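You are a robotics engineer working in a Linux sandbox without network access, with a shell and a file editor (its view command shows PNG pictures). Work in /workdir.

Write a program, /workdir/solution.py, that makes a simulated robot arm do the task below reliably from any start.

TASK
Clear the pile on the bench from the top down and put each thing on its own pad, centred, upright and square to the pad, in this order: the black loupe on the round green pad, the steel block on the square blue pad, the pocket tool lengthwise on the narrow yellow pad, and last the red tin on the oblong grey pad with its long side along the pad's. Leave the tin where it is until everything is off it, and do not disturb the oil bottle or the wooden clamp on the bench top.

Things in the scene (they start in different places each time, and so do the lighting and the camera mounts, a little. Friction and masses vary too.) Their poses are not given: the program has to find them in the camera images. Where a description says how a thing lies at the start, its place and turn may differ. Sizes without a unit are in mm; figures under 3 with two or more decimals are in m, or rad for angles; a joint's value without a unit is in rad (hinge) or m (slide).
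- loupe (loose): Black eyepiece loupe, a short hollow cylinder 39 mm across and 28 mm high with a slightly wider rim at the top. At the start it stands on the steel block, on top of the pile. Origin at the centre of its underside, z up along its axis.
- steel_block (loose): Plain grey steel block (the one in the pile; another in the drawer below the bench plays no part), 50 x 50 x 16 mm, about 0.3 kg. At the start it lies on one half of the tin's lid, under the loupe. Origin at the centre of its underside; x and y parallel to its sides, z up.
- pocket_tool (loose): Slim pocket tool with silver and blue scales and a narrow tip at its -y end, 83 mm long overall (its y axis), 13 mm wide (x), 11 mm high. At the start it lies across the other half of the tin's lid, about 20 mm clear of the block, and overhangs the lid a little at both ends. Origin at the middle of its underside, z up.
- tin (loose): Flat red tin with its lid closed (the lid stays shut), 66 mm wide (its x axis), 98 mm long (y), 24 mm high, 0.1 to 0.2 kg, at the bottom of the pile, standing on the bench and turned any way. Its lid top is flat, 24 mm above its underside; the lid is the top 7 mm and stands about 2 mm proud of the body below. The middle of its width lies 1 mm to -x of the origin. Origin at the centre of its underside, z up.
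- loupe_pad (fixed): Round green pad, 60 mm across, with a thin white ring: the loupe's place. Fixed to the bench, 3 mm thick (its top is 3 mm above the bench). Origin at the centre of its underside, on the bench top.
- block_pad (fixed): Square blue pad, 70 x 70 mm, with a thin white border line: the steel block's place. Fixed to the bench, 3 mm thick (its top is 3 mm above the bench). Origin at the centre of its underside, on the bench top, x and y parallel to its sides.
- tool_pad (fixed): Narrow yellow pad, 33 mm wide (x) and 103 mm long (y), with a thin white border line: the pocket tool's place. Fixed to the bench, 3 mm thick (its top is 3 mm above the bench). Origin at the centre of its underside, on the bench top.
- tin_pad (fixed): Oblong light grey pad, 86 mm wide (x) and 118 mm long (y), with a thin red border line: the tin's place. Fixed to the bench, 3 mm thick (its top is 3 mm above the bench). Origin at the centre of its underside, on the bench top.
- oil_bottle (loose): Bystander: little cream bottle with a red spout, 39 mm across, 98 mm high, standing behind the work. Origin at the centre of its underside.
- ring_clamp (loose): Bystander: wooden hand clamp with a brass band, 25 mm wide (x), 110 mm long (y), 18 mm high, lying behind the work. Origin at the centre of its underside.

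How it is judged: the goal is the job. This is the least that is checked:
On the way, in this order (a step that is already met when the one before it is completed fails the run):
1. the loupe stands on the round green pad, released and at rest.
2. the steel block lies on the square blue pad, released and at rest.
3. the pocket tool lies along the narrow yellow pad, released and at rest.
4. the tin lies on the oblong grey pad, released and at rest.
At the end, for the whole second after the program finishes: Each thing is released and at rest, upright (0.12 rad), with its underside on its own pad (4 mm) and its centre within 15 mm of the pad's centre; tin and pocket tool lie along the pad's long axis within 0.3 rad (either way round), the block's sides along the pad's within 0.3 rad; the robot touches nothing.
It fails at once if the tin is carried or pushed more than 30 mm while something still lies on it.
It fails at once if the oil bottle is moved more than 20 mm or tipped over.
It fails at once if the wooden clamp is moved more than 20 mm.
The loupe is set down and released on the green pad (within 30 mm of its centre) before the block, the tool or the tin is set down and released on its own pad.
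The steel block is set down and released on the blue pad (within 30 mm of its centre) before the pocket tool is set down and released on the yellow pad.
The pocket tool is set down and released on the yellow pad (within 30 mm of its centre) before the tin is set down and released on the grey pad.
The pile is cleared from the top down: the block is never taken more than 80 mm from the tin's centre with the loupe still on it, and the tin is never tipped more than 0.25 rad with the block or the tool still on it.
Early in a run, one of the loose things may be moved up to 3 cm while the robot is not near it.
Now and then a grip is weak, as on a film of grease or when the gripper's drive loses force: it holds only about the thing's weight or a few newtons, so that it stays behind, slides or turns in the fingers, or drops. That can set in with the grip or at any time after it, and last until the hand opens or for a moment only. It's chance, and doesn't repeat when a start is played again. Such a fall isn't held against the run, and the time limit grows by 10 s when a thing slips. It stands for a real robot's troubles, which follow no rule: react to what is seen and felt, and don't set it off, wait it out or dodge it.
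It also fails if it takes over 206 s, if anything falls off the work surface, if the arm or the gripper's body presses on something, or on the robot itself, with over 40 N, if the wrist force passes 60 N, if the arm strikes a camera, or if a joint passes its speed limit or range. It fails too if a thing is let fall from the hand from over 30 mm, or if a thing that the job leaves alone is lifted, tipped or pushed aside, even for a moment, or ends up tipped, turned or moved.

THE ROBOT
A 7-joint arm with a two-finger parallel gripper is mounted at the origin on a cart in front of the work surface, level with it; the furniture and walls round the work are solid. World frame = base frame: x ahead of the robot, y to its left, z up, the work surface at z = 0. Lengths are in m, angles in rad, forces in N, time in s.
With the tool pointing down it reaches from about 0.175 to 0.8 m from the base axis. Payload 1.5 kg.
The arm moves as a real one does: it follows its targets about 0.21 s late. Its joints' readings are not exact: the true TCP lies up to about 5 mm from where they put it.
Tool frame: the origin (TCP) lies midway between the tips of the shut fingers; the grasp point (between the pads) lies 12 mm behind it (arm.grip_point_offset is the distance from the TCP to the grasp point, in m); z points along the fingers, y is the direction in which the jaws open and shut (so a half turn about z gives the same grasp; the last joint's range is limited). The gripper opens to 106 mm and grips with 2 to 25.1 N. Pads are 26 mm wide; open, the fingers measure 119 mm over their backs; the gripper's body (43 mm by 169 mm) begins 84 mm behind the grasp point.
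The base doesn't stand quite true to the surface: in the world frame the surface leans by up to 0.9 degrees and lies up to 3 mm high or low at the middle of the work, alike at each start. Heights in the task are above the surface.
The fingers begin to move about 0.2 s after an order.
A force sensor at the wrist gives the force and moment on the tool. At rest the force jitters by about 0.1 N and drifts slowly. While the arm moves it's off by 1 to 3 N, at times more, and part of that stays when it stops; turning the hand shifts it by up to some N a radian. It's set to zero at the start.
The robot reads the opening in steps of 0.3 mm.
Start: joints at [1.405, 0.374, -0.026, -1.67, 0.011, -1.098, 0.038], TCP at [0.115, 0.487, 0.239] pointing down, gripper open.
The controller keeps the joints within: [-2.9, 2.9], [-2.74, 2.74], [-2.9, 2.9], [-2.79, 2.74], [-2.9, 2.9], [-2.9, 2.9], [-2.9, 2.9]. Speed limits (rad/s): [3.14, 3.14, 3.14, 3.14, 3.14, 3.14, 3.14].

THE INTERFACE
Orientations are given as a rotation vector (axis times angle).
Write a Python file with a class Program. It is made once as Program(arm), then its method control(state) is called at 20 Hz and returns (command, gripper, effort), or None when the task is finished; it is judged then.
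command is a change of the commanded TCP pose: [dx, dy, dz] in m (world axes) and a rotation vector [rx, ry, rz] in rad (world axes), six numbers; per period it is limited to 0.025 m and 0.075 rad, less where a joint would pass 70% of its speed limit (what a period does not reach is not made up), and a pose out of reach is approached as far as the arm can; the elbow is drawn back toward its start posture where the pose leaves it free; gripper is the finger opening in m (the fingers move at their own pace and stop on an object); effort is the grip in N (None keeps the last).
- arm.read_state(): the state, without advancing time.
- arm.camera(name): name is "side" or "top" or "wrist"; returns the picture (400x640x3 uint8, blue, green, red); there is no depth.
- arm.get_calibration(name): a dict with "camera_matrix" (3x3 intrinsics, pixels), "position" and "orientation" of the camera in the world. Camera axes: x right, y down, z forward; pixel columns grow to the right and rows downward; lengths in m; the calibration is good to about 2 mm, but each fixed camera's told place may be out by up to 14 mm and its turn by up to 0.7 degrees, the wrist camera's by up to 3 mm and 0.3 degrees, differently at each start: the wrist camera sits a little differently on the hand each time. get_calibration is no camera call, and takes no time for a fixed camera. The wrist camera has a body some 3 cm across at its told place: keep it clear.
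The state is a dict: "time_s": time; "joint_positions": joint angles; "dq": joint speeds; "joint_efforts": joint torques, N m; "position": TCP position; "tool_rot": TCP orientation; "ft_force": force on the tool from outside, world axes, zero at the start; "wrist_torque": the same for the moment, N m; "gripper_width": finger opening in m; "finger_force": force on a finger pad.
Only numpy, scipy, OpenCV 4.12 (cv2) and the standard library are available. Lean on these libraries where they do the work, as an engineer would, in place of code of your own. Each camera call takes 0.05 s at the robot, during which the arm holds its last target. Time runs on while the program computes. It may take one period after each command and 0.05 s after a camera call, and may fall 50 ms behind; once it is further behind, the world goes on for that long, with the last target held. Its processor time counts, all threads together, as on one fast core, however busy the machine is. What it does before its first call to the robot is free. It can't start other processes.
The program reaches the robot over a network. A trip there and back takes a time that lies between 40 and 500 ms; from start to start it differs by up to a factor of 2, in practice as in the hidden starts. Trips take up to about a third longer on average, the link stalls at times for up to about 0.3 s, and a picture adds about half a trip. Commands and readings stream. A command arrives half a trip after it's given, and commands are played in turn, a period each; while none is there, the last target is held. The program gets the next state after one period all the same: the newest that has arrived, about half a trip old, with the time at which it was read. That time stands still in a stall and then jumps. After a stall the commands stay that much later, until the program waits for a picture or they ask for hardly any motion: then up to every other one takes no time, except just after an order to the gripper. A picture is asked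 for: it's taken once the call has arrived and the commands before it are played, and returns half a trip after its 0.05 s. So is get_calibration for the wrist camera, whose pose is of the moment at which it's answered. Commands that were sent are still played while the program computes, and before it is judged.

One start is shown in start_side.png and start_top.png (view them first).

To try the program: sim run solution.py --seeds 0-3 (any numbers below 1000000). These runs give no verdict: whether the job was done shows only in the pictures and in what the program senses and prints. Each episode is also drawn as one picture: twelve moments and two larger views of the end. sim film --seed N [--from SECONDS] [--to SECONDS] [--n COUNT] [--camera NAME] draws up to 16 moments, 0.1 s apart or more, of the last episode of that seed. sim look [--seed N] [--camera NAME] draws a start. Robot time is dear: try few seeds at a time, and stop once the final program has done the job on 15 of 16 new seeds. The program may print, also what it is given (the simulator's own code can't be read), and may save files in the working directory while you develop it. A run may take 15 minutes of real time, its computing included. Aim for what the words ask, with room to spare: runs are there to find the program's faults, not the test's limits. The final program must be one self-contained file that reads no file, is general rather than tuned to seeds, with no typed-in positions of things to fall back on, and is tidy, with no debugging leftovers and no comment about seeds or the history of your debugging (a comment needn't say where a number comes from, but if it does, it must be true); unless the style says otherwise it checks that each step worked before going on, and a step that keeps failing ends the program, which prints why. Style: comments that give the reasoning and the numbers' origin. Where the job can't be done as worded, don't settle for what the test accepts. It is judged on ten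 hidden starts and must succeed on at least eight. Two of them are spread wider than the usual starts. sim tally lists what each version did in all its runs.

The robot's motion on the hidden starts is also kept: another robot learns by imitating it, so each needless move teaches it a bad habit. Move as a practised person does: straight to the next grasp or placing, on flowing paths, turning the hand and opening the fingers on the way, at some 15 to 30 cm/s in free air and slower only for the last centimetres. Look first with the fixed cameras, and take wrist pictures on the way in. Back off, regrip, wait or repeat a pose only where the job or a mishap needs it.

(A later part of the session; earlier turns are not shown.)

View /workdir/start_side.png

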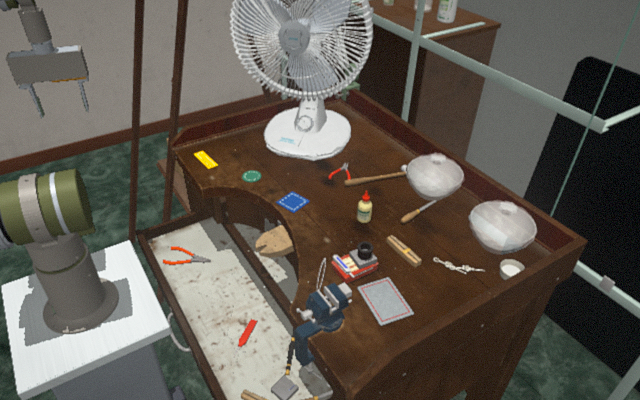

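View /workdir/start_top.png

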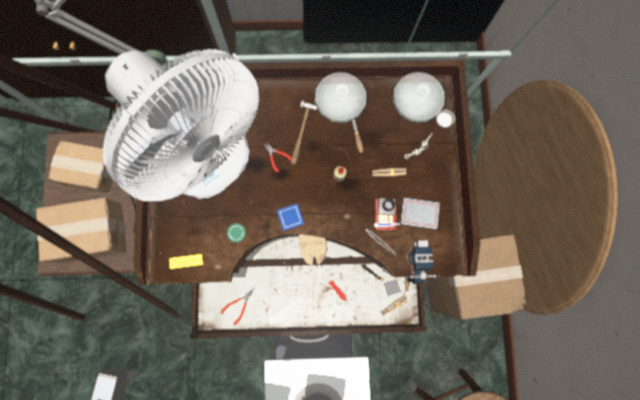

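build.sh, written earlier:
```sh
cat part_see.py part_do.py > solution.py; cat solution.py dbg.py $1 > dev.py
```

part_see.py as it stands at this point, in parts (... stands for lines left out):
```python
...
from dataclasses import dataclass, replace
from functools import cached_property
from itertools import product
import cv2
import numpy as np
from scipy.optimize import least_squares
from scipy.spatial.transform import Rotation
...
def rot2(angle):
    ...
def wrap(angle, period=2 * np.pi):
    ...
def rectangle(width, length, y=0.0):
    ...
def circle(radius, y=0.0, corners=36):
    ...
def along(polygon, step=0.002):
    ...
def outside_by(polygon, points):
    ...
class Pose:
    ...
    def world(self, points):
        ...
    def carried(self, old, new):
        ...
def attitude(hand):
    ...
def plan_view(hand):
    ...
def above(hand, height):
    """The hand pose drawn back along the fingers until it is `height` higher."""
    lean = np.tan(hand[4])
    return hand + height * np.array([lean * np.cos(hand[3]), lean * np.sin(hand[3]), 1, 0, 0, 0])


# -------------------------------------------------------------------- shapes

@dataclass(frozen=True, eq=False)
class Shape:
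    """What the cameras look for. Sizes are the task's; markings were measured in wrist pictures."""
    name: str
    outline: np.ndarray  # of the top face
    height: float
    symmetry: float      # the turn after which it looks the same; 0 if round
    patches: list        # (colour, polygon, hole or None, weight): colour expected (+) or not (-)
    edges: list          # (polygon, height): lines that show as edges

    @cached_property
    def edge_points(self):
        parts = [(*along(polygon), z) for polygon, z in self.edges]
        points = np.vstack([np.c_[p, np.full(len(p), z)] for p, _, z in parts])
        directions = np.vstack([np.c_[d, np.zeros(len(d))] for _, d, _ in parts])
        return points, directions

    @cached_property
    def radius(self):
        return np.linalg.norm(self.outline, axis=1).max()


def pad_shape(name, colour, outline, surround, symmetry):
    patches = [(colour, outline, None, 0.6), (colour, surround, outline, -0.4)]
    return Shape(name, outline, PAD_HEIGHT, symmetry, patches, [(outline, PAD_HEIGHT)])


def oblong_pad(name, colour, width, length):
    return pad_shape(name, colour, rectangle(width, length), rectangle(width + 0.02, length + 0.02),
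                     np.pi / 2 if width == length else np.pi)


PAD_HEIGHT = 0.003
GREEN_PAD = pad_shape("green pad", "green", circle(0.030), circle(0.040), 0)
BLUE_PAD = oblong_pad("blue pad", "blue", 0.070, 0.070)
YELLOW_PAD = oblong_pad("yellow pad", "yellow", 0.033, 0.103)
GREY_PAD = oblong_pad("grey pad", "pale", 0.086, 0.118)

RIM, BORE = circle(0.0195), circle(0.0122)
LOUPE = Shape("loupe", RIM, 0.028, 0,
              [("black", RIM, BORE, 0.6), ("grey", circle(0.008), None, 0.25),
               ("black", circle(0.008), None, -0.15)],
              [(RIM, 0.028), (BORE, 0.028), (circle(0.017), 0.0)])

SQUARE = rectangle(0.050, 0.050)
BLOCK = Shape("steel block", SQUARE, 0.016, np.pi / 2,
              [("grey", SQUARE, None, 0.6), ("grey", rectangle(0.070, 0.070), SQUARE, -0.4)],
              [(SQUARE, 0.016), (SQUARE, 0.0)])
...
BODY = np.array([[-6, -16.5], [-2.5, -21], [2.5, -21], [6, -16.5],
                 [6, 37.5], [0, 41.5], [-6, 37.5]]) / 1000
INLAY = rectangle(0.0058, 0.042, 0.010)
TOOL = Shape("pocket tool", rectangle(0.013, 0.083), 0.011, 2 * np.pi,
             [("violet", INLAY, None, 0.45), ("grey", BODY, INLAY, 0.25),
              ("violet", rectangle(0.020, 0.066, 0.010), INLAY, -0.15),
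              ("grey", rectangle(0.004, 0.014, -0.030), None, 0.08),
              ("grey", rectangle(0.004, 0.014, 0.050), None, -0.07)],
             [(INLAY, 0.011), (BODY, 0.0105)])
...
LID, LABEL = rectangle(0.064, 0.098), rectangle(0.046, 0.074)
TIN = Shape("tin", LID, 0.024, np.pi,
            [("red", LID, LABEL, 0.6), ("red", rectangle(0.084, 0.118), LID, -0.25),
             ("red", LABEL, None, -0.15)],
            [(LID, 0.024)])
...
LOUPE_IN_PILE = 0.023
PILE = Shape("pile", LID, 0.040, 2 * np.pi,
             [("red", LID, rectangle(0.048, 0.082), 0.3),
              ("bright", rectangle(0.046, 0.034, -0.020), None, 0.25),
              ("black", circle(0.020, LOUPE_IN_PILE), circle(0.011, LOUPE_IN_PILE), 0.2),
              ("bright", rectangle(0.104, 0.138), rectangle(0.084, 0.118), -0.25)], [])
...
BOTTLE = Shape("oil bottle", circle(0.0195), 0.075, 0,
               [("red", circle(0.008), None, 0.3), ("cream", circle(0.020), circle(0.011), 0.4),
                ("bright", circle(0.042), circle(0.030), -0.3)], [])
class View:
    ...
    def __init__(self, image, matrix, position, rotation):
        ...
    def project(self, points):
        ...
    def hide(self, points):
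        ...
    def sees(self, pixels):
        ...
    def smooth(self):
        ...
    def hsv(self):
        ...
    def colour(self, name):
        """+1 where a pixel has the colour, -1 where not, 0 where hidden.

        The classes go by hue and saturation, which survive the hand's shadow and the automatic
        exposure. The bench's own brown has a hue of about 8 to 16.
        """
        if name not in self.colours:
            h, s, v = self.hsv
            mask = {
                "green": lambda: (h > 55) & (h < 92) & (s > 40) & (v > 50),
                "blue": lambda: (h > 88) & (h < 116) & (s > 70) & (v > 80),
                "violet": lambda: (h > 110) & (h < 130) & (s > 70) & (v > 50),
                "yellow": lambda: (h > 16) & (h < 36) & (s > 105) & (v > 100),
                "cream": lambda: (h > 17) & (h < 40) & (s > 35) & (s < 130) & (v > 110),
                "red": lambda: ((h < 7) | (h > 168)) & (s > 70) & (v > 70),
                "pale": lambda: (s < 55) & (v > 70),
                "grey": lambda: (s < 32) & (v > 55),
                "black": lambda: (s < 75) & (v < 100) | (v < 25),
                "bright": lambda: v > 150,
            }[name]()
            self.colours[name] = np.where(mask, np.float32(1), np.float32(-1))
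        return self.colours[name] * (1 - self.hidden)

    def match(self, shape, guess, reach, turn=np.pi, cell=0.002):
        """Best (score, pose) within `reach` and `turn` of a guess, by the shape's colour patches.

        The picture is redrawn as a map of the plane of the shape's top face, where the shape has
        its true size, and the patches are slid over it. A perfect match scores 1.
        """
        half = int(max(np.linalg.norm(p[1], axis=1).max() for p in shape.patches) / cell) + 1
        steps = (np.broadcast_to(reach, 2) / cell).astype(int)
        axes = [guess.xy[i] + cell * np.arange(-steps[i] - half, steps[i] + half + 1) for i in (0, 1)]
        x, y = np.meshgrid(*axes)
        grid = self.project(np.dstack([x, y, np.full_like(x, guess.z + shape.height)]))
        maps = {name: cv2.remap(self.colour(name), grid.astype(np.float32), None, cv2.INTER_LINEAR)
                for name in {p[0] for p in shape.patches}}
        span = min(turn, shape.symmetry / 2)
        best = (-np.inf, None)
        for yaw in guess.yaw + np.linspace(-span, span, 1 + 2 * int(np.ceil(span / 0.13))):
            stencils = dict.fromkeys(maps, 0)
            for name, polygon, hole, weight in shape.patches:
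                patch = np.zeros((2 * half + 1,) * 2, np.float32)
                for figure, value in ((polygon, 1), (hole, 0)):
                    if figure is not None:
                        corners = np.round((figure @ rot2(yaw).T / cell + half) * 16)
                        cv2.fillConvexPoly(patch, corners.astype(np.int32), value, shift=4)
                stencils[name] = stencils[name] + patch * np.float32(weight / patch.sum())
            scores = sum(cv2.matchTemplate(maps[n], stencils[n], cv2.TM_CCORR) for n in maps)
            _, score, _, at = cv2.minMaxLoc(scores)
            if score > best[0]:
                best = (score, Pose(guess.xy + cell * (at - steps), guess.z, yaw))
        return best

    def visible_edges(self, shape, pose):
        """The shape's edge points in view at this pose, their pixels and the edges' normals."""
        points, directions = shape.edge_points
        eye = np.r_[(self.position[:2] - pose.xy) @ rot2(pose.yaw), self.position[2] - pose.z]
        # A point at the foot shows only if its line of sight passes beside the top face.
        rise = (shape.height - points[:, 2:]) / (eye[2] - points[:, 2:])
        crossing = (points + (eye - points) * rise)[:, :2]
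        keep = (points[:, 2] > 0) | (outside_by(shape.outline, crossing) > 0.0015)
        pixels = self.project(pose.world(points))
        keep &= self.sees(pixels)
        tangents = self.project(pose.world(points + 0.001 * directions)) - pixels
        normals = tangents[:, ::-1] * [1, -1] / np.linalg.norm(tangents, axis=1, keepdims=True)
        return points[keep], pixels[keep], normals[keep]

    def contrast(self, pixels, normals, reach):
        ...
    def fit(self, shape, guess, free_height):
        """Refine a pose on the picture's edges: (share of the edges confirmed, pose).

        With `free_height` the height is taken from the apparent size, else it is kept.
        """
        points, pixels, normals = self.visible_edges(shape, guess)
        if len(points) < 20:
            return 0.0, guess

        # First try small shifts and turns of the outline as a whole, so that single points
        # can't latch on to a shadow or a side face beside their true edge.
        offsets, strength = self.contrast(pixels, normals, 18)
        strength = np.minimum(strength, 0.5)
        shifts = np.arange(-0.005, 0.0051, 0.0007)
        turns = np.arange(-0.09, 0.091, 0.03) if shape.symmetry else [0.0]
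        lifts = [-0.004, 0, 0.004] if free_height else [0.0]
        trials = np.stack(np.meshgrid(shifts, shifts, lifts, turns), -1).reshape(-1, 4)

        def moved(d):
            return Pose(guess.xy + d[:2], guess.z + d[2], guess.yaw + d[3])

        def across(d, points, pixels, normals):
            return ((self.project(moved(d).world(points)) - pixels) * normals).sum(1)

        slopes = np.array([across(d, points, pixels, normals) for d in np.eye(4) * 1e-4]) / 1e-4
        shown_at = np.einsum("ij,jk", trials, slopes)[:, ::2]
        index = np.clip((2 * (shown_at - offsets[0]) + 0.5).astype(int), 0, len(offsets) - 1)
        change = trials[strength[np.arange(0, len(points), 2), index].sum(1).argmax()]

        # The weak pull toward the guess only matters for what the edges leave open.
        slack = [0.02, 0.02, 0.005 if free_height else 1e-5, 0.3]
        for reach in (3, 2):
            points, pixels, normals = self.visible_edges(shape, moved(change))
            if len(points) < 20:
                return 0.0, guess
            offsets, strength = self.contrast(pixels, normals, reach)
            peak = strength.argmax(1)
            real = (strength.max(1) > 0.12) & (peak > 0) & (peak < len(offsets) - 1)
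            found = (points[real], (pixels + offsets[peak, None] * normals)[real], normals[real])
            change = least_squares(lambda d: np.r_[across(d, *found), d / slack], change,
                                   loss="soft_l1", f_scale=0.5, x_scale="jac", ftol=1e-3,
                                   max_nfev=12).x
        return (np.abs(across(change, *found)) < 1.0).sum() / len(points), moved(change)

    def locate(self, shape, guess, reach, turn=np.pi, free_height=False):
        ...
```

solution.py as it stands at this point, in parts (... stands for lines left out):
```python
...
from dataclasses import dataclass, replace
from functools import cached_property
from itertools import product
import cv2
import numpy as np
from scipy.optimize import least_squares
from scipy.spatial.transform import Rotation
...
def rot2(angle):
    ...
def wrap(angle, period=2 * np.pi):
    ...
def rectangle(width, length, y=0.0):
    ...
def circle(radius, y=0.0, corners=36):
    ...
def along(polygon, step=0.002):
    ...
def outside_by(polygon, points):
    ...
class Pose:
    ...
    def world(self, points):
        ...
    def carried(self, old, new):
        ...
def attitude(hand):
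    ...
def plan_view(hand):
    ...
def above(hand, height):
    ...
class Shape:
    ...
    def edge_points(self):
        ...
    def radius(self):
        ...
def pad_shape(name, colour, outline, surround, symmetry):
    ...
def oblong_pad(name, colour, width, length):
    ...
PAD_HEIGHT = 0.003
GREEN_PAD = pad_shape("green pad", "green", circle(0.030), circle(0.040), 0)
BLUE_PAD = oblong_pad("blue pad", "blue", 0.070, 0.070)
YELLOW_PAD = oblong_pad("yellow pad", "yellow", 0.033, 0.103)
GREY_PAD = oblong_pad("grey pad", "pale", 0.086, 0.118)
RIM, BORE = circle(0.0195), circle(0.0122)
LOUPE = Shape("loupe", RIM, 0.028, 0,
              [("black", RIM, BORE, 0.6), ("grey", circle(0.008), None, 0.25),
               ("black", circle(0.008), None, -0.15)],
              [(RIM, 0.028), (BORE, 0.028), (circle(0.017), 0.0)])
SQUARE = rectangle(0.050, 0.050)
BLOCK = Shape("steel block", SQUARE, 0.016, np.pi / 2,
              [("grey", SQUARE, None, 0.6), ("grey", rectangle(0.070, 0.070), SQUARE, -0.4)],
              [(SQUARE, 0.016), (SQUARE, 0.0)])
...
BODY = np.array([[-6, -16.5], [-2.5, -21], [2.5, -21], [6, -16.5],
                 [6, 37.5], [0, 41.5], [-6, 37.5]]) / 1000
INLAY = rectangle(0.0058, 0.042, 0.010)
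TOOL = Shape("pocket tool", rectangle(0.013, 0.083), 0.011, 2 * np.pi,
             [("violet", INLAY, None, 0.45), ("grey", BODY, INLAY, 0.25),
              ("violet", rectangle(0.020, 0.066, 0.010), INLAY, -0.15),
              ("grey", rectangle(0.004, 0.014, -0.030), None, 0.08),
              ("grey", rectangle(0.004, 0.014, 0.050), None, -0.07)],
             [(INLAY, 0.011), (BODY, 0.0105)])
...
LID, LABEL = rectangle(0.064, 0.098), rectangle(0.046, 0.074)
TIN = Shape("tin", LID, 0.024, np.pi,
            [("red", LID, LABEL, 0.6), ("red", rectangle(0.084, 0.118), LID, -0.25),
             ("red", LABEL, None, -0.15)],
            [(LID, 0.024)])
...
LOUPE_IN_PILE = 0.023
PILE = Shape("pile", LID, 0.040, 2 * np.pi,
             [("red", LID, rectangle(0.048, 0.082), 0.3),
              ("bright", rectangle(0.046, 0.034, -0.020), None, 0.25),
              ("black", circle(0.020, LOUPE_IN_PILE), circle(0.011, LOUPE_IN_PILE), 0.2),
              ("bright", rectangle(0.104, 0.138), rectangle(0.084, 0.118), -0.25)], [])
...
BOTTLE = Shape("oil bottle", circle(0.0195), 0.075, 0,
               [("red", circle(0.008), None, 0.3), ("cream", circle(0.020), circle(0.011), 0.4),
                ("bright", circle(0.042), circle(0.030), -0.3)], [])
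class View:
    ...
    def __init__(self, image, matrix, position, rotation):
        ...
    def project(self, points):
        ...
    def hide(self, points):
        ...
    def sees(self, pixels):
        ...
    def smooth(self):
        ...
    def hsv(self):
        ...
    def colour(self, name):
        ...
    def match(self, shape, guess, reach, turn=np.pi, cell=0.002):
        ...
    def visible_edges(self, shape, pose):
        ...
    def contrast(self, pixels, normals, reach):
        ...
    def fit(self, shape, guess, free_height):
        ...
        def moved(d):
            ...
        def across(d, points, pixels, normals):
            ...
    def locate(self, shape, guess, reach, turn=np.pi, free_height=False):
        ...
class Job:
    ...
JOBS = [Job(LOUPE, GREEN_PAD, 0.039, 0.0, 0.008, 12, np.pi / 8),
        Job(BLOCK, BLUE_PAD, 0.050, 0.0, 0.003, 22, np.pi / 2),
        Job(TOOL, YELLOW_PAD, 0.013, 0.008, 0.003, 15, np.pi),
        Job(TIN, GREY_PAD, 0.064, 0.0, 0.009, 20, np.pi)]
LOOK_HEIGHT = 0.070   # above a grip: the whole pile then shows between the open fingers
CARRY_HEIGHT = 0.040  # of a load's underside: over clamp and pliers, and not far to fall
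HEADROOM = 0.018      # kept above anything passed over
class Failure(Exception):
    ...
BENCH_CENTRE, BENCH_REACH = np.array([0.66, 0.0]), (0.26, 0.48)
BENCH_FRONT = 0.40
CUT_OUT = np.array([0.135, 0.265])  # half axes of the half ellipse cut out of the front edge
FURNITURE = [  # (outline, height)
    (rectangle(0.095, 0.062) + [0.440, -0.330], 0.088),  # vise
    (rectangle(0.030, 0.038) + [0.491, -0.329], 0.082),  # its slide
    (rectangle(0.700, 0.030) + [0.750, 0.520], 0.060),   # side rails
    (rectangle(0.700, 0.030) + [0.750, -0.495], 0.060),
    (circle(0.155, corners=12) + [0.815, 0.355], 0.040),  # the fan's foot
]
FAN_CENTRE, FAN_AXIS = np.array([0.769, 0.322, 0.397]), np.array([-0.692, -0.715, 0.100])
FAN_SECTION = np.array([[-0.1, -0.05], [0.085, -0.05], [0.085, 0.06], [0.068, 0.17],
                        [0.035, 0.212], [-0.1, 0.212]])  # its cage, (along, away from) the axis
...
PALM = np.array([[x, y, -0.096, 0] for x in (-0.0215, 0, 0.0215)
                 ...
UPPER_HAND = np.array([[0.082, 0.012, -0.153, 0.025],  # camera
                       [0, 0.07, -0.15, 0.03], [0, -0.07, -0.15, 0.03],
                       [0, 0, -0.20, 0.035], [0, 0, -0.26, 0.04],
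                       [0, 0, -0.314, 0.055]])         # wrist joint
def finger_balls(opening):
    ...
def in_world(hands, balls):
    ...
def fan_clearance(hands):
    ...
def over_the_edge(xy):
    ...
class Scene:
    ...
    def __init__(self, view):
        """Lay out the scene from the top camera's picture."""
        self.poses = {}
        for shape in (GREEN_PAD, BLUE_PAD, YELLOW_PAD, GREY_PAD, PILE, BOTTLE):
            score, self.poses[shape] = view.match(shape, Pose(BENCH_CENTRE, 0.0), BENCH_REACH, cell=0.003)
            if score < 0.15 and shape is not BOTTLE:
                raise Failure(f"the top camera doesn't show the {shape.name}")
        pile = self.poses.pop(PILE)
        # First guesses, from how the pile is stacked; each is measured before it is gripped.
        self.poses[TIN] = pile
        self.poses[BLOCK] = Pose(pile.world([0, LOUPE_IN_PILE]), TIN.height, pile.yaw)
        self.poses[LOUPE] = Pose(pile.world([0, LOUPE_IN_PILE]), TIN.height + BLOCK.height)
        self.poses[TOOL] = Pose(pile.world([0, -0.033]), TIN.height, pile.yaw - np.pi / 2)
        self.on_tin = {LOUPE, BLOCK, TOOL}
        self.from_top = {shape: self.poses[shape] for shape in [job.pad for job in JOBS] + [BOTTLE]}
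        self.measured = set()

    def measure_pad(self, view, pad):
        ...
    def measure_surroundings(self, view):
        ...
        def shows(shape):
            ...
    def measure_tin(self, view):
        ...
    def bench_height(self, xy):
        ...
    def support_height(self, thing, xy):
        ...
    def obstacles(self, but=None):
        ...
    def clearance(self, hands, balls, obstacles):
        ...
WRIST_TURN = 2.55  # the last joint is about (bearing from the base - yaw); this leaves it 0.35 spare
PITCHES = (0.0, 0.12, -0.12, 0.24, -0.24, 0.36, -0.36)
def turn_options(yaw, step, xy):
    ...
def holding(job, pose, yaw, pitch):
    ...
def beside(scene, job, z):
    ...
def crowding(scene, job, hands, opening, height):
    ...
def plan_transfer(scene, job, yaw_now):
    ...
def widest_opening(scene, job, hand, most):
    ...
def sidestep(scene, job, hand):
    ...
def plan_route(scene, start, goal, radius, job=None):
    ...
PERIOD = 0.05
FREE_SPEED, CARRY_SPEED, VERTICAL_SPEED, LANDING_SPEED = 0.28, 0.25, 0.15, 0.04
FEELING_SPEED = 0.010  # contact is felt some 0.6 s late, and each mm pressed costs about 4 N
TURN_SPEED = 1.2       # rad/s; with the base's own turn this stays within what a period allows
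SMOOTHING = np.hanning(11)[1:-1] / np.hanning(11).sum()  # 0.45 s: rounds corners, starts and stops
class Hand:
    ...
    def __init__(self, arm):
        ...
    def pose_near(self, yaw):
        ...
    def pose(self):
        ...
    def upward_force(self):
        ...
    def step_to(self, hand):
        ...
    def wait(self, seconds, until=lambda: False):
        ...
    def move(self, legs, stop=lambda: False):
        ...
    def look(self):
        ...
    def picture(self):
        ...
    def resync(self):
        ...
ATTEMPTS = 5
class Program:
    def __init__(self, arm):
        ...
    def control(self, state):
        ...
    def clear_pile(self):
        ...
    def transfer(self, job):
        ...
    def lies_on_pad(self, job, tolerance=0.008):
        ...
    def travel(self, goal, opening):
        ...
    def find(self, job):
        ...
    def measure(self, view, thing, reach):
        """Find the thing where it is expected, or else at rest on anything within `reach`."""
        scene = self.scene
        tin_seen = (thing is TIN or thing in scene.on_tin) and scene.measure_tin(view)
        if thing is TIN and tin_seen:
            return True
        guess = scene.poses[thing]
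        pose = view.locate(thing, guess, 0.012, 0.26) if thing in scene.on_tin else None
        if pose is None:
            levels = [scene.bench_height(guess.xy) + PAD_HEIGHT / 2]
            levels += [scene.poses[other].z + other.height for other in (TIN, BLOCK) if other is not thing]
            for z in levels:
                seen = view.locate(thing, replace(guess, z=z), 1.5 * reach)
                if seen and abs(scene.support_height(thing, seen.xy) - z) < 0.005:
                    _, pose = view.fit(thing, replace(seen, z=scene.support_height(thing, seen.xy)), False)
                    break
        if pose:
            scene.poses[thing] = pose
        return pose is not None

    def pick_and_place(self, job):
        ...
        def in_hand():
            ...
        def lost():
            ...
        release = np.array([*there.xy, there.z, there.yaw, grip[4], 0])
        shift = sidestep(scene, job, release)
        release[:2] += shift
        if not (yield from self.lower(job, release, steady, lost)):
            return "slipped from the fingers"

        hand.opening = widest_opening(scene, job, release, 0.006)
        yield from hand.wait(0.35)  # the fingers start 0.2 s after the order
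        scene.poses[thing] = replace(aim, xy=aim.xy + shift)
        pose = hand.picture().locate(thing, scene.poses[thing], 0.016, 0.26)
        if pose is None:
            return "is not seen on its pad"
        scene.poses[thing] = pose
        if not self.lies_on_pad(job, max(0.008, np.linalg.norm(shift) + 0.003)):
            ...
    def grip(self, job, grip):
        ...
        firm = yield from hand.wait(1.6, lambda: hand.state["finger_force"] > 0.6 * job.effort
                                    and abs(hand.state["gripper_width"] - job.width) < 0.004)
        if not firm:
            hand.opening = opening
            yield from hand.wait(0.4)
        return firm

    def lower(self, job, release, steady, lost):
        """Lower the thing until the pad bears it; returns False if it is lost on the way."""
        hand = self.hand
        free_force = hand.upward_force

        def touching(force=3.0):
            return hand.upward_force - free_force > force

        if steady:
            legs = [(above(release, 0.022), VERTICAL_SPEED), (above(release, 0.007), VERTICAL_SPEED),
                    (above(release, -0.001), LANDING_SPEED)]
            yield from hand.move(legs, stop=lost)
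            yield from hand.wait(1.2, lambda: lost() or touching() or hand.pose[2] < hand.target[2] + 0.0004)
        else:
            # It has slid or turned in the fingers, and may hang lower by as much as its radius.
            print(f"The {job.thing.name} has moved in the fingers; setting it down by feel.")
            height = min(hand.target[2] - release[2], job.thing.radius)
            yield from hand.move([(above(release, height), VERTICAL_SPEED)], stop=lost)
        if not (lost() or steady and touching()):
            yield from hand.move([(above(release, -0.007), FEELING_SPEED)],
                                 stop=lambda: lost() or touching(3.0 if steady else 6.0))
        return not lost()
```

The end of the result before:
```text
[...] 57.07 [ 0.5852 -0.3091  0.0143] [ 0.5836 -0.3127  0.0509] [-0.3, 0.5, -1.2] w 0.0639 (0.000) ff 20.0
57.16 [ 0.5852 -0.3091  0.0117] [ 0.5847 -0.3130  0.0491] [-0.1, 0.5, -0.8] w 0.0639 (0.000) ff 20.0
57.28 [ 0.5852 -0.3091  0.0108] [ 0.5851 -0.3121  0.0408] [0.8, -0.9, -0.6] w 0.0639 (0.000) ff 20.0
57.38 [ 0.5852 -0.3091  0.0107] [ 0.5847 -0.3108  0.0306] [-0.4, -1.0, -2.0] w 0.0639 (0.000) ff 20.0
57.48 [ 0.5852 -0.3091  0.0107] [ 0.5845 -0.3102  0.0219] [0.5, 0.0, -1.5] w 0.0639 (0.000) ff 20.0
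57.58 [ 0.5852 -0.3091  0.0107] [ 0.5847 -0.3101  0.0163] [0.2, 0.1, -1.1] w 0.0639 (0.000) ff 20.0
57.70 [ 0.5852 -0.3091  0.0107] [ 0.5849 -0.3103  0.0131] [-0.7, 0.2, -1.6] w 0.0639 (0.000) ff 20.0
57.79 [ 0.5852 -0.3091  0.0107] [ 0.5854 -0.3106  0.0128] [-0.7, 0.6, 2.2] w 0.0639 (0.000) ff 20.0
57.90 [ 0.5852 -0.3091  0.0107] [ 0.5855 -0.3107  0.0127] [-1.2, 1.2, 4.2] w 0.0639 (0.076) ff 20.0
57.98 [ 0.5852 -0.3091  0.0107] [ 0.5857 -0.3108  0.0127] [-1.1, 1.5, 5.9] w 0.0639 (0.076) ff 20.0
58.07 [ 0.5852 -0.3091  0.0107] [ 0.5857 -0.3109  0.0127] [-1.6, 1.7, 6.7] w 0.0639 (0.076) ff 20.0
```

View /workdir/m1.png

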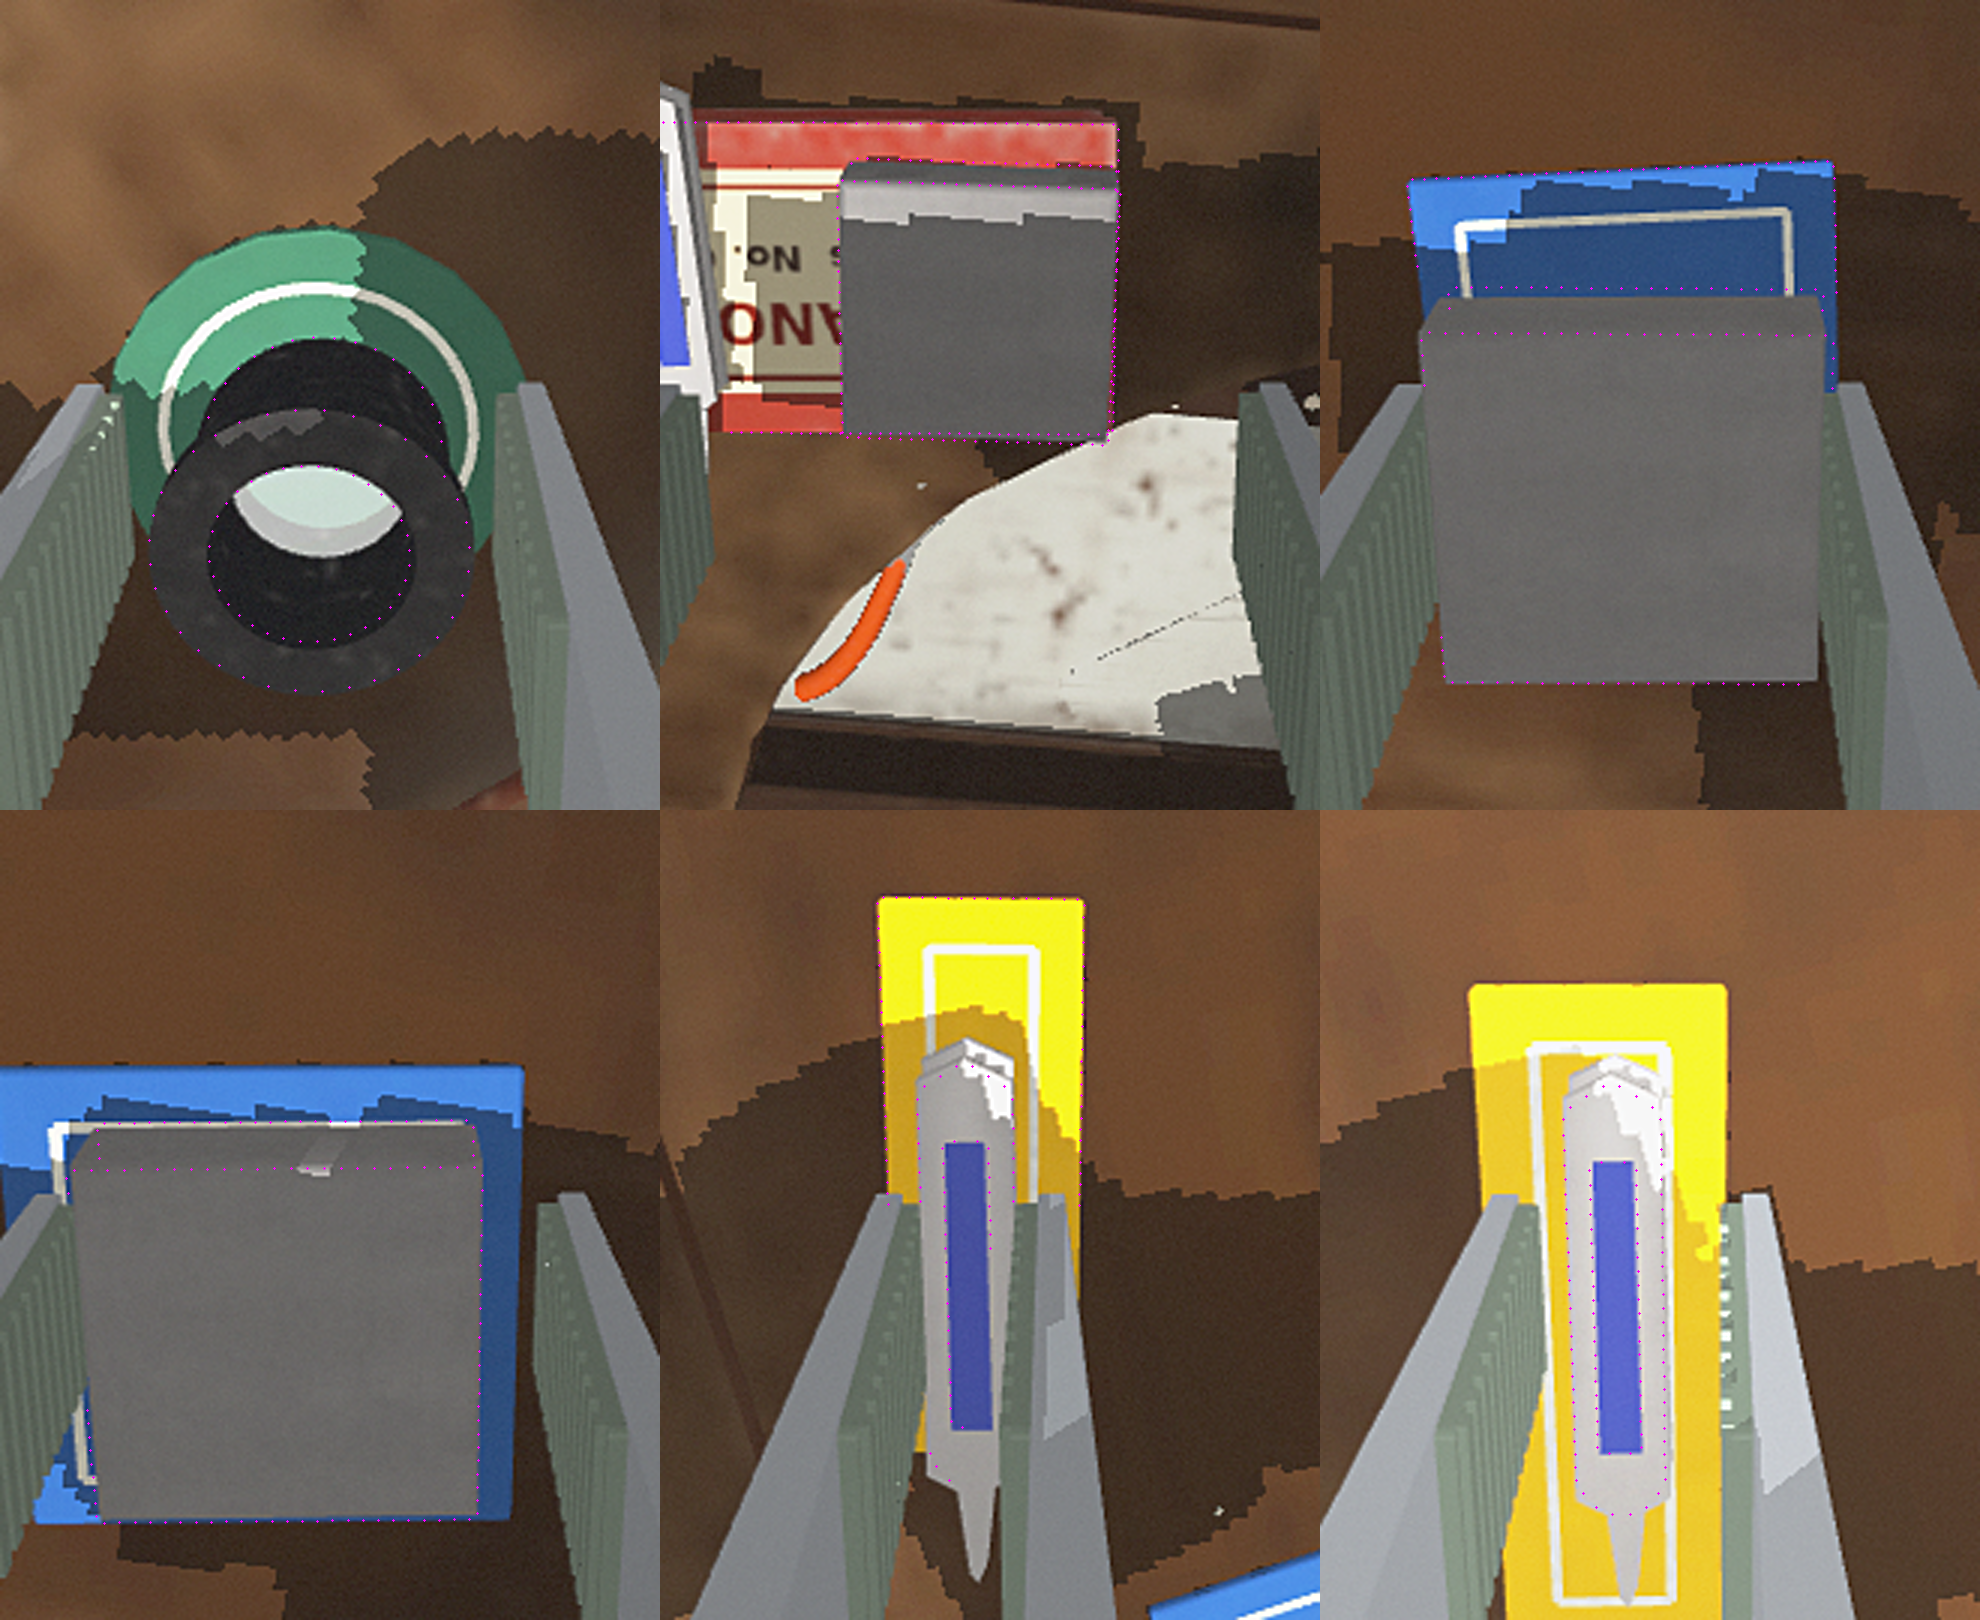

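```bash
cd /workdir; python3 - <<'E'
s=open('part_see.py').read()
s=s.replace('''    edges: list          # (polygon, height): lines that show as edges
''','''    edges: list          # (polygon, height): lines that show as edges
    plain: bool = False  # top and sides look alike, so that only its silhouette can be relied on
''')
s=s.replace('''    @cached_property
    def radius(self):''','''    @cached_property
    def stencils(self):
        """For each colour, its patches drawn finely about the origin, each summing to its weight."""
        half = int(max(np.linalg.norm(p[1], axis=1).max() for p in self.patches) / FINE) + 4
        stencils = {}
        for colour, polygon, hole, weight in self.patches:
            patch = np.zeros((2 * half + 1,) * 2, np.float32)
            for figure, value in ((polygon, 1), (hole, 0)):
                if figure is not None:
                    cv2.fillConvexPoly(patch, np.round(figure / FINE + half).astype(np.int32), value)
            patch = cv2.blur(patch, (5, 5)) * np.float32(weight / patch.sum())
            stencils[colour] = stencils.get(colour, 0) + patch
        return stencils

    @cached_property
    def radius(self):''')
s=s.replace('''@dataclass(frozen=True, eq=False)
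class Shape:''','''FINE = 0.0005  # cell of a stencil


@dataclass(frozen=True, eq=False)
class Shape:''')
s=s.replace('''        half = int(max(np.linalg.norm(p[1], axis=1).max() for p in shape.patches) / cell) + 1
''','''        middle = len(next(iter(shape.stencils.values()))) // 2
        half = int(middle * FINE / cell)
''')
s=s.replace("for name in {p[0] for p in shape.patches}}","for name in shape.stencils}")
a=s.index("            stencils = dict.fromkeys(maps, 0)"); b=s.index("            _, score, _, at")
s=s[:a]+'''            turned = rot2(yaw) * FINE / cell
            warp = np.c_[turned, half - turned @ [middle, middle]]
            scores = sum(cv2.matchTemplate(maps[name], cv2.warpAffine(stencil, warp, (2 * half + 1,) * 2),
                                           cv2.TM_CCORR) for name, stencil in shape.stencils.items())
            scores *= (cell / FINE) ** 2
'''+s[b:]
s=s.replace('''        pixels = self.project(pose.world(points))
        keep &=''','''        if shape.plain:  # drop the top edge where a side faces the camera
            keep &= (points[:, 2] == 0) | (np.cross(eye - points, directions)[:, 2] < 0)
        pixels = self.project(pose.world(points))
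        keep &=''')
s=s.replace("[(SQUARE, 0.016), (SQUARE, 0.0)])","[(0.99 * SQUARE, 0.016), (0.99 * SQUARE, 0.0)], plain=True)")
open('part_see.py','w').write(s)
s=open('part_do.py').read()
s=s.replace("pile.yaw - np.pi / 2)","pile.yaw + np.pi / 2)").replace("view.locate(thing, guess, 0.012, 0.26) if","view.locate(thing, guess, 0.016) if")
a=s.index("    def lower(")
s=s[:a]+'''    def lower(self, job, release, steady, lost):
        """Lower the thing until the pad bears it; returns False if it is lost on the way."""
        hand = self.hand
        free_force = hand.upward_force

        def landed():
            """A light touch counts at the pad's height. Higher up it may be the sensor's error in
            motion, or the low end of a tilted thing, which a firmer push sets level."""
            enough = 2.0 if hand.pose[2] < release[2] + 0.003 else 6.0
            return hand.upward_force - free_force > enough or lost()

        if steady:
            # The pad's height is known to about 2 mm, so aim that far below it.
            legs = [(above(release, 0.022), VERTICAL_SPEED), (above(release, 0.007), VERTICAL_SPEED),
                    (above(release, -0.002), LANDING_SPEED)]
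            yield from hand.move(legs, stop=lost)
            yield from hand.wait(1.0, landed)
        else:
            # It has slid or turned in the fingers, and may hang lower by as much as its radius.
            print(f"The {job.thing.name} has moved in the fingers; setting it down by feel.")
            height = min(hand.target[2] - release[2], job.thing.radius) - 0.005
            yield from hand.move([(above(release, height), VERTICAL_SPEED)], stop=lost)
        while not landed() and hand.target[2] > release[2] - 0.008:
            yield hand.step_to(above(hand.target, -FEELING_SPEED * PERIOD))
        if not (yield from hand.wait(1.0, landed)):
            raise Failure(f"the {job.pad.name} is not felt where it was seen")
        # Take back what was commanded beyond the touch, or the hand would dive once it lets go.
        yield hand.step_to(above(hand.target, max(0.0, hand.pose[2] - hand.target[2] - 0.0005)))
        return not lost()
'''
s=s.replace("yield from hand.wait(0.35)","yield from hand.wait(0.3)")
open('part_do.py','w').write(s)
E
sh build.sh; cat > t.py <<'E'
from solution import *
import pickle,glob
L=pickle.load(open(sorted(glob.glob('d/run_*'))[0],'rb'))
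def views(name):
    for v in L['views']:
        for n,s,px,p in v['fits']:
            if n==name:
                w=View(v['im'],v['K'],v['p'],v['R']); w.hidden=v['hidden']*0; yield w,Pose(*p)
for r,b,f in product((.019,.0193,.0195),(.0122,.0126,.013),(.0165,.017,.0175)):
    sh=replace(LOUPE,edges=[(circle(r),.028),(circle(b),.028),(circle(f),0)])
    print(r,b,f,[(round(float(a),2),round(float(q.z-p.z),4)) for v,p in views('loupe') for a,q in [v.fit(sh,p,True)]],[round(float(v.fit(sh,p,False)[0]),2) for v,p in views('loupe')])
for k,k2 in product((.98,.99,1),(.96,.98,1)):
    sh=replace(BLOCK,edges=[(k*SQUARE,.016),(k2*SQUARE,0)])
    print(k,k2,[(round(float(a),2),round(float(q.z-p.z),4)) for v,p in views('steel block') for a,q in [v.fit(sh,p,True)]],[round(float(v.fit(sh,p,False)[0]),2) for v,p in views('steel block')])
for sh in (TOOL,LOUPE,BLOCK,TIN):
    print([(round(float(a),2),round(float(q.yaw-p.yaw),2)) for v,p in views(sh.name) for a,q in [v.match(sh,p,.025)]])
E
python3 t.py; python3 t_top.py | head -4
```

```text
0.019 0.0122 0.0165 [(0.91, 0.0067), (0.84, 0.0037), (0.88, 0.0057)] [0.54, 0.36, 0.35]
0.019 0.0122 0.017 [(0.9, 0.0058), (0.8, 0.0023), (0.82, 0.0055)] [0.58, 0.49, 0.31]
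0.019 0.0122 0.0175 [(0.79, 0.0056), (0.61, 0.0013), (0.76, 0.0058)] [0.6, 0.57, 0.4]
0.019 0.0126 0.0165 [(0.86, 0.0049), (0.71, 0.0026), (0.71, 0.0046)] [0.64, 0.6, 0.35]
0.019 0.0126 0.017 [(0.79, 0.0037), (0.78, 0.0011), (0.72, 0.0036)] [0.7, 0.75, 0.49]
0.019 0.0126 0.0175 [(0.71, 0.0027), (0.79, -0.0), (0.71, 0.002)] [0.74, 0.8, 0.61]
0.019 0.013 0.0165 [(0.6, 0.0046), (0.51, 0.0025), (0.54, 0.0044)] [0.48, 0.42, 0.39]
0.019 0.013 0.017 [(0.57, 0.003), (0.51, 0.0005), (0.51, 0.0029)] [0.64, 0.53, 0.48]
0.019 0.013 0.0175 [(0.59, -0.0), (0.57, -0.001), (0.56, 0.0009)] [0.6, 0.54, 0.55]
0.0193 0.0122 0.0165 [(0.91, 0.0051), (0.83, 0.0029), (0.87, 0.0045)] [0.72, 0.54, 0.43]
0.0193 0.0122 0.017 [(0.92, 0.0041), (0.79, 0.0021), (0.87, 0.0041)] [0.79, 0.54, 0.4]
0.0193 0.0122 0.0175 [(0.83, 0.0032), (0.74, 0.0019), (0.76, 0.0044)] [0.78, 0.53, 0.45]
0.0193 0.0126 0.0165 [(0.88, 0.0033), (0.82, 0.0025), (0.82, 0.0036)] [0.76, 0.63, 0.47]
0.0193 0.0126 0.017 [(0.86, 0.0021), (0.84, 0.0009), (0.8, 0.0027)] [0.81, 0.78, 0.6]
0.0193 0.0126 0.0175 [(0.84, 0.0014), (0.79, -0.0002), (0.76, 0.002)] [0.8, 0.8, 0.73]
0.0193 0.013 0.0165 [(0.67, 0.002), (0.63, 0.0012), (0.65, 0.0033)] [0.67, 0.58, 0.46]
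0.0193 0.013 0.017 [(0.76, 0.0012), (0.64, 0.0001), (0.62, 0.0022)] [0.74, 0.65, 0.57]
0.0193 0.013 0.0175 [(0.74, -0.0005), (0.75, -0.0004), (0.62, 0.0005)] [0.75, 0.73, 0.71]
0.0195 0.0122 0.0165 [(0.88, 0.0038), (0.74, 0.0022), (0.83, 0.0039)] [0.78, 0.57, 0.44]
0.0195 0.0122 0.017 [(0.9, 0.003), (0.7, 0.0014), (0.78, 0.0032)] [0.73, 0.66, 0.46]
0.0195 0.0122 0.0175 [(0.83, 0.0022), (0.64, 0.001), (0.71, 0.0022)] [0.83, 0.58, 0.49]
0.0195 0.0126 0.0165 [(0.86, 0.0071), (0.81, 0.0049), (0.85, 0.0049)] [0.84, 0.76, 0.58]
0.0195 0.0126 0.017 [(0.9, 0.0011), (0.87, 0.0004), (0.9, 0.0022)] [0.9, 0.82, 0.61]
0.0195 0.0126 0.0175 [(0.87, 0.0001), (0.81, -0.0003), (0.85, 0.0015)] [0.87, 0.8, 0.76]
0.0195 0.013 0.0165 [(0.69, 0.0008), (0.48, 0.0019), (0.63, 0.0044)] [0.69, 0.64, 0.54]
0.0195 0.013 0.017 [(0.77, -0.0002), (0.65, -0.0005), (0.67, 0.0015)] [0.74, 0.67, 0.57]
0.0195 0.013 0.0175 [(0.79, -0.0014), (0.75, -0.0021), (0.8, 0.0003)] [0.78, 0.73, 0.69]
0.98 0.96 [(0.81, 0.003), (0.66, 0.0007), (0.69, 0.0044)] [0.74, 0.62, 0.46]
0.98 0.98 [(0.85, 0.0019), (0.61, -0.0004), (0.8, 0.0036)] [0.8, 0.61, 0.46]
0.98 1 [(0.79, 0.001), (0.55, -0.0017), (0.68, 0.0019)] [0.82, 0.44, 0.56]
0.99 0.96 [(0.78, 0.0013), (0.67, -0.0001), (0.7, 0.0038)] [0.81, 0.67, 0.31]
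0.99 0.98 [(0.8, 0.0004), (0.65, -0.0009), (0.81, 0.0027)] [0.82, 0.6, 0.52]
0.99 1 [(0.79, -0.0005), (0.5, -0.0026), (0.69, 0.0013)] [0.75, 0.44, 0.68]
1 0.96 [(0.76, -0.0002), (0.65, -0.0009), (0.7, 0.0033)] [0.76, 0.57, 0.79]
1 0.98 [(0.78, -0.0011), (0.66, -0.0019), (0.81, 0.0018)] [0.77, 0.36, 0.52]
1 1 [(0.82, -0.002), (0.6, -0.003), (0.8, 0.0011)] [0.75, 0.37, 0.75]
[(0.65, -3.14), (0.64, -3.14), (0.66, -3.14), (0.59, 0.0), (0.63, 0.0), (0.69, 0.0), (0.66, 0.0)]
[(0.94, 0.0), (0.75, 0.0), (0.75, 0.0)]
[(0.84, 0.0), (0.65, 0.34), (0.75, 0.0)]
[(0.39, 0.0), (0.24, 0.0), (0.64, 0.0), (0.79, 0.0), (0.66, 0.0), (0.62, 0.0)]
0.3682824969999956
min score [0.597 0.849 0.379 0.639 0.255 0.162] [ 71  78   0  78 117  54] [0.887 0.889 0.597 0.768 0.388 0.425]
xy [0.438 0.462 0.447 0.447 0.45  0.73 ] [0.717 0.711 0.711 0.708 0.69  0.814] [-0.42  -0.414 -0.381 -0.387 -0.39  -0.117] [0.414 0.438 0.435 0.426 0.429 0.123] r [0.718 0.719 0.721 0.719 0.712 0.817]
fan (np.int64(102), np.int64(2)) -0.021 [0.578 0.57  0.435 0.362]
```

```bash
cd /workdir; python3 - <<'E'
s=open('part_see.py').read()
s=s.replace("circle(0.0122)","circle(0.0126)").replace("circle(0.017), 0.0)","circle(0.0173), 0.0)").replace("(0.99 * SQUARE, 0.0)]","(0.98 * SQUARE, 0.0)]")
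s=s.replace("*found)) < 1.0)","*found)) < 1.5)")
s=s.replace('(h > 16) & (h < 36) & (s > 105) & (v > 100)','((h > 19) & (s > 90) | (h > 16) & (s > 125)) & (h < 36) & (v > 100)')
open('part_see.py','w').write(s)
E
cat > summ.py <<'E'
import pickle,sys,glob,re,numpy as np
for f in sorted(glob.glob('d/run_*'))[-int(sys.argv[1]):]:
    L=pickle.load(open(f,'rb')); print('==',f)
    print('  '.join(e.split(None,2)[2].split('(')[0].strip().replace(' pad','P') for e in L['ev'] if ' fit ' in e))
    print('match','  '.join(e.split(None,2)[2].split('(')[0].strip().replace(' pad','P') for e in L['ev'][6:] if ' match ' in e))
    S=L['states']; F=np.array([s['ft_force'] for s in S]); n=np.linalg.norm(F,axis=1)
    print('force>9 at',sorted({int(s['time_s']) for s,x in zip(S,n) if x>9}),'q7max',np.abs([s['joint_positions'][6] for s in S]).max().round(2))
    # weak grips
    prev=None
    for a,b in zip(S,S[1:]):
        if a['open']==0 and b['open']==0 and a['finger_force']-b['finger_force']>2: print('  ff drop',round(b['time_s'],2),round(a['finger_force'],1),round(b['finger_force'],1),round(b['gripper_width'],4))
E
python3 t_top.py | sed -n 2p; sh build.sh; sim run dev.py --seeds 102;sim run dev.py --seeds 1-2; sim run dev.py --seeds 31; python3 summ.py 4
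```

```text
min score [0.597 0.849 0.567 0.639 0.255 0.162] [ 71  78  59  78 117  54] [0.887 0.889 0.617 0.768 0.388 0.425]
seed 102: ran (58.03 s, 0.36 s of it while the program computed)
  peaks (forces smoothed over 0.04 s; joint_speed as a share of its limit): {'wrist_N': 21.7, 'joint_speed': 0.42}
  printed:
    The steel block slipped from the fingers; looking for it again.
    The pocket tool has moved in the fingers; setting it down by feel.
    Done: all four things were seen lying on their pads.
    /workdir/d/run_1799221243.951_3312.pkl
seed 102 drawn, picture: /workdir/pics/film_4_102.png
1 run
seed 1: ran (49.07 s, 0.46 s of it while the program computed)
  peaks (forces smoothed over 0.04 s; joint_speed as a share of its limit): {'wrist_N': 24.79, 'joint_speed': 0.35}
  printed:
    The tin has moved in the fingers; setting it down by feel.
    Done: all four things were seen lying on their pads.
    /workdir/d/run_1799221375.768_3344.pkl
seed 2: ran (55.14 s, 0.72 s of it while the program computed)
  peaks (forces smoothed over 0.04 s; joint_speed as a share of its limit): {'wrist_N': 18.86, 'joint_speed': 0.29}
  printed:
    The loupe has moved in the fingers; setting it down by feel.
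    The loupe is not seen on its pad; looking for it again.
    The pocket tool slipped from the fingers; looking for it again.
    The pocket tool has moved in the fingers; setting it down by feel.
    Done: all four things were seen lying on their pads.
    /workdir/d/run_1799221375.734_3346.pkl
seed 1 drawn, picture: /workdir/pics/film_6_1.png
seed 2 drawn, picture: /workdir/pics/film_6_2.png
2 run
seed 31: ran (39.98 s, 0.52 s of it while the program computed)
  peaks (forces smoothed over 0.04 s; joint_speed as a share of its limit): {'wrist_N': 12.88, 'joint_speed': 0.31}
  printed:
    Done: all four things were seen lying on their pads.
    /workdir/d/run_1799221492.158_3390.pkl
seed 31 drawn, picture: /workdir/pics/film_7_31.png
1 run
== d/run_1799221243.951_3312.pkl
tin 0.95  loupe 0.89  loupe 0.94  greenP 1.00  loupe 0.46  tin 0.73  steel block 0.88  steel block 0.49  steel block 0.91  steel block 0.91  steel block 0.86  blueP 0.97  steel block 0.54  greyP 1.00  tin 0.78  pocket tool 0.75  pocket tool 0.91  yellowP 0.99  pocket tool 0.65  tin 0.99  tin 0.84  greyP 1.00  tin 0.62
match tin 0.34  loupe 0.60  loupe 0.74  greenP 0.26  loupe 0.91  tin 0.27  steel block 0.88  steel block 0.69  steel block 0.79  steel block 0.62  blueP 0.35  steel block 0.66  greyP 0.85  tin 0.64  pocket tool 0.61  pocket tool 0.41  yellowP 0.37  pocket tool 0.60  tin 0.77  tin 0.54  greyP 0.24  tin 0.45
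force>9 at [12, 28, 33, 34, 43, 54] q7max 2.28
  ff drop 18.82 22.4 8.6 0.05
  ff drop 18.93 8.6 6.2 0.05
  ff drop 19.58 6.0 0.0 0.0394
  ff drop 34.09 22.7 15.1 0.0127
  ff drop 34.14 15.1 6.7 0.013
== d/run_1799221375.734_3346.pkl
tin 0.79  loupe 0.93  loupe 0.39  greenP 1.00  loupe 0.36  loupe 0.78  loupe 0.90  tin 0.75  steel block 0.91  steel block 0.65  blueP 1.00  steel block 0.96  tin 0.92  pocket tool 0.92  pocket tool 0.71  pocket tool 0.89  pocket tool 0.89  pocket tool 0.88  yellowP 1.00  pocket tool 0.62  tin 0.90  tin 0.85  greyP 1.00  tin 0.91
match tin 0.30  loupe 0.86  loupe 0.66  greenP 0.40  loupe 0.62  loupe 0.86  oil bottle 0.25  tin 0.26  steel block 0.83  steel block 0.71  blueP 0.37  steel block 0.77  tin 0.61  pocket tool 0.54  pocket tool 0.68  pocket tool 0.62  pocket tool 0.42  yellowP 0.47  pocket tool 0.64  tin 0.69  tin 0.58  greyP 0.20  tin 0.62
force>9 at [41, 51, 52] q7max 1.59
  ff drop 28.05 15.0 4.6 0.013
  ff drop 28.65 3.3 0.0 0.0053
== d/run_1799221375.768_3344.pkl
greenP 0.95  tin 0.80  loupe 0.93  loupe 0.97  greenP 1.00  loupe 0.85  steel block 0.87  steel block 0.91  blueP 0.99  steel block 0.94  tin 0.94  pocket tool 0.87  pocket tool 0.78  yellowP 1.00  pocket tool 0.56  tin 0.78  tin 0.88  greyP 1.00  tin 0.75
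match greenP 0.75  tin 0.24  loupe 0.81  loupe 0.42  greenP 0.67  loupe 0.77  tin -0.03  steel block 0.49  steel block 0.70  blueP 0.35  steel block 0.73  tin 0.17  pocket tool 0.33  pocket tool 0.18  yellowP 0.36  pocket tool 0.67  tin 0.68  tin 0.58  greyP 0.20  tin 0.60
force>9 at [11, 20, 30, 45] q7max 2.18
== d/run_1799221492.158_3390.pkl
yellowP 1.00  tin 0.72  loupe 0.95  loupe 0.96  greenP 0.98  loupe 0.85  tin 0.75  steel block 0.92  steel block 0.97  blueP 0.97  steel block 0.93  tin 0.94  pocket tool 0.86  pocket tool 0.89  yellowP 1.00  pocket tool 0.79  tin 0.95  tin 0.95  greyP 1.00  tin 0.97
match yellowP 0.79  tin 0.37  loupe 0.93  loupe 0.50  greenP 0.38  loupe 0.75  tin 0.41  steel block 0.86  steel block 0.70  blueP 0.33  steel block 0.81  tin 0.59  pocket tool 0.63  pocket tool 0.35  oil bottle 0.31  yellowP 0.54  pocket tool 0.58  tin 0.75  tin 0.59  greyP 0.29  tin 0.65
force>9 at [9, 17, 27] q7max 1.89
```

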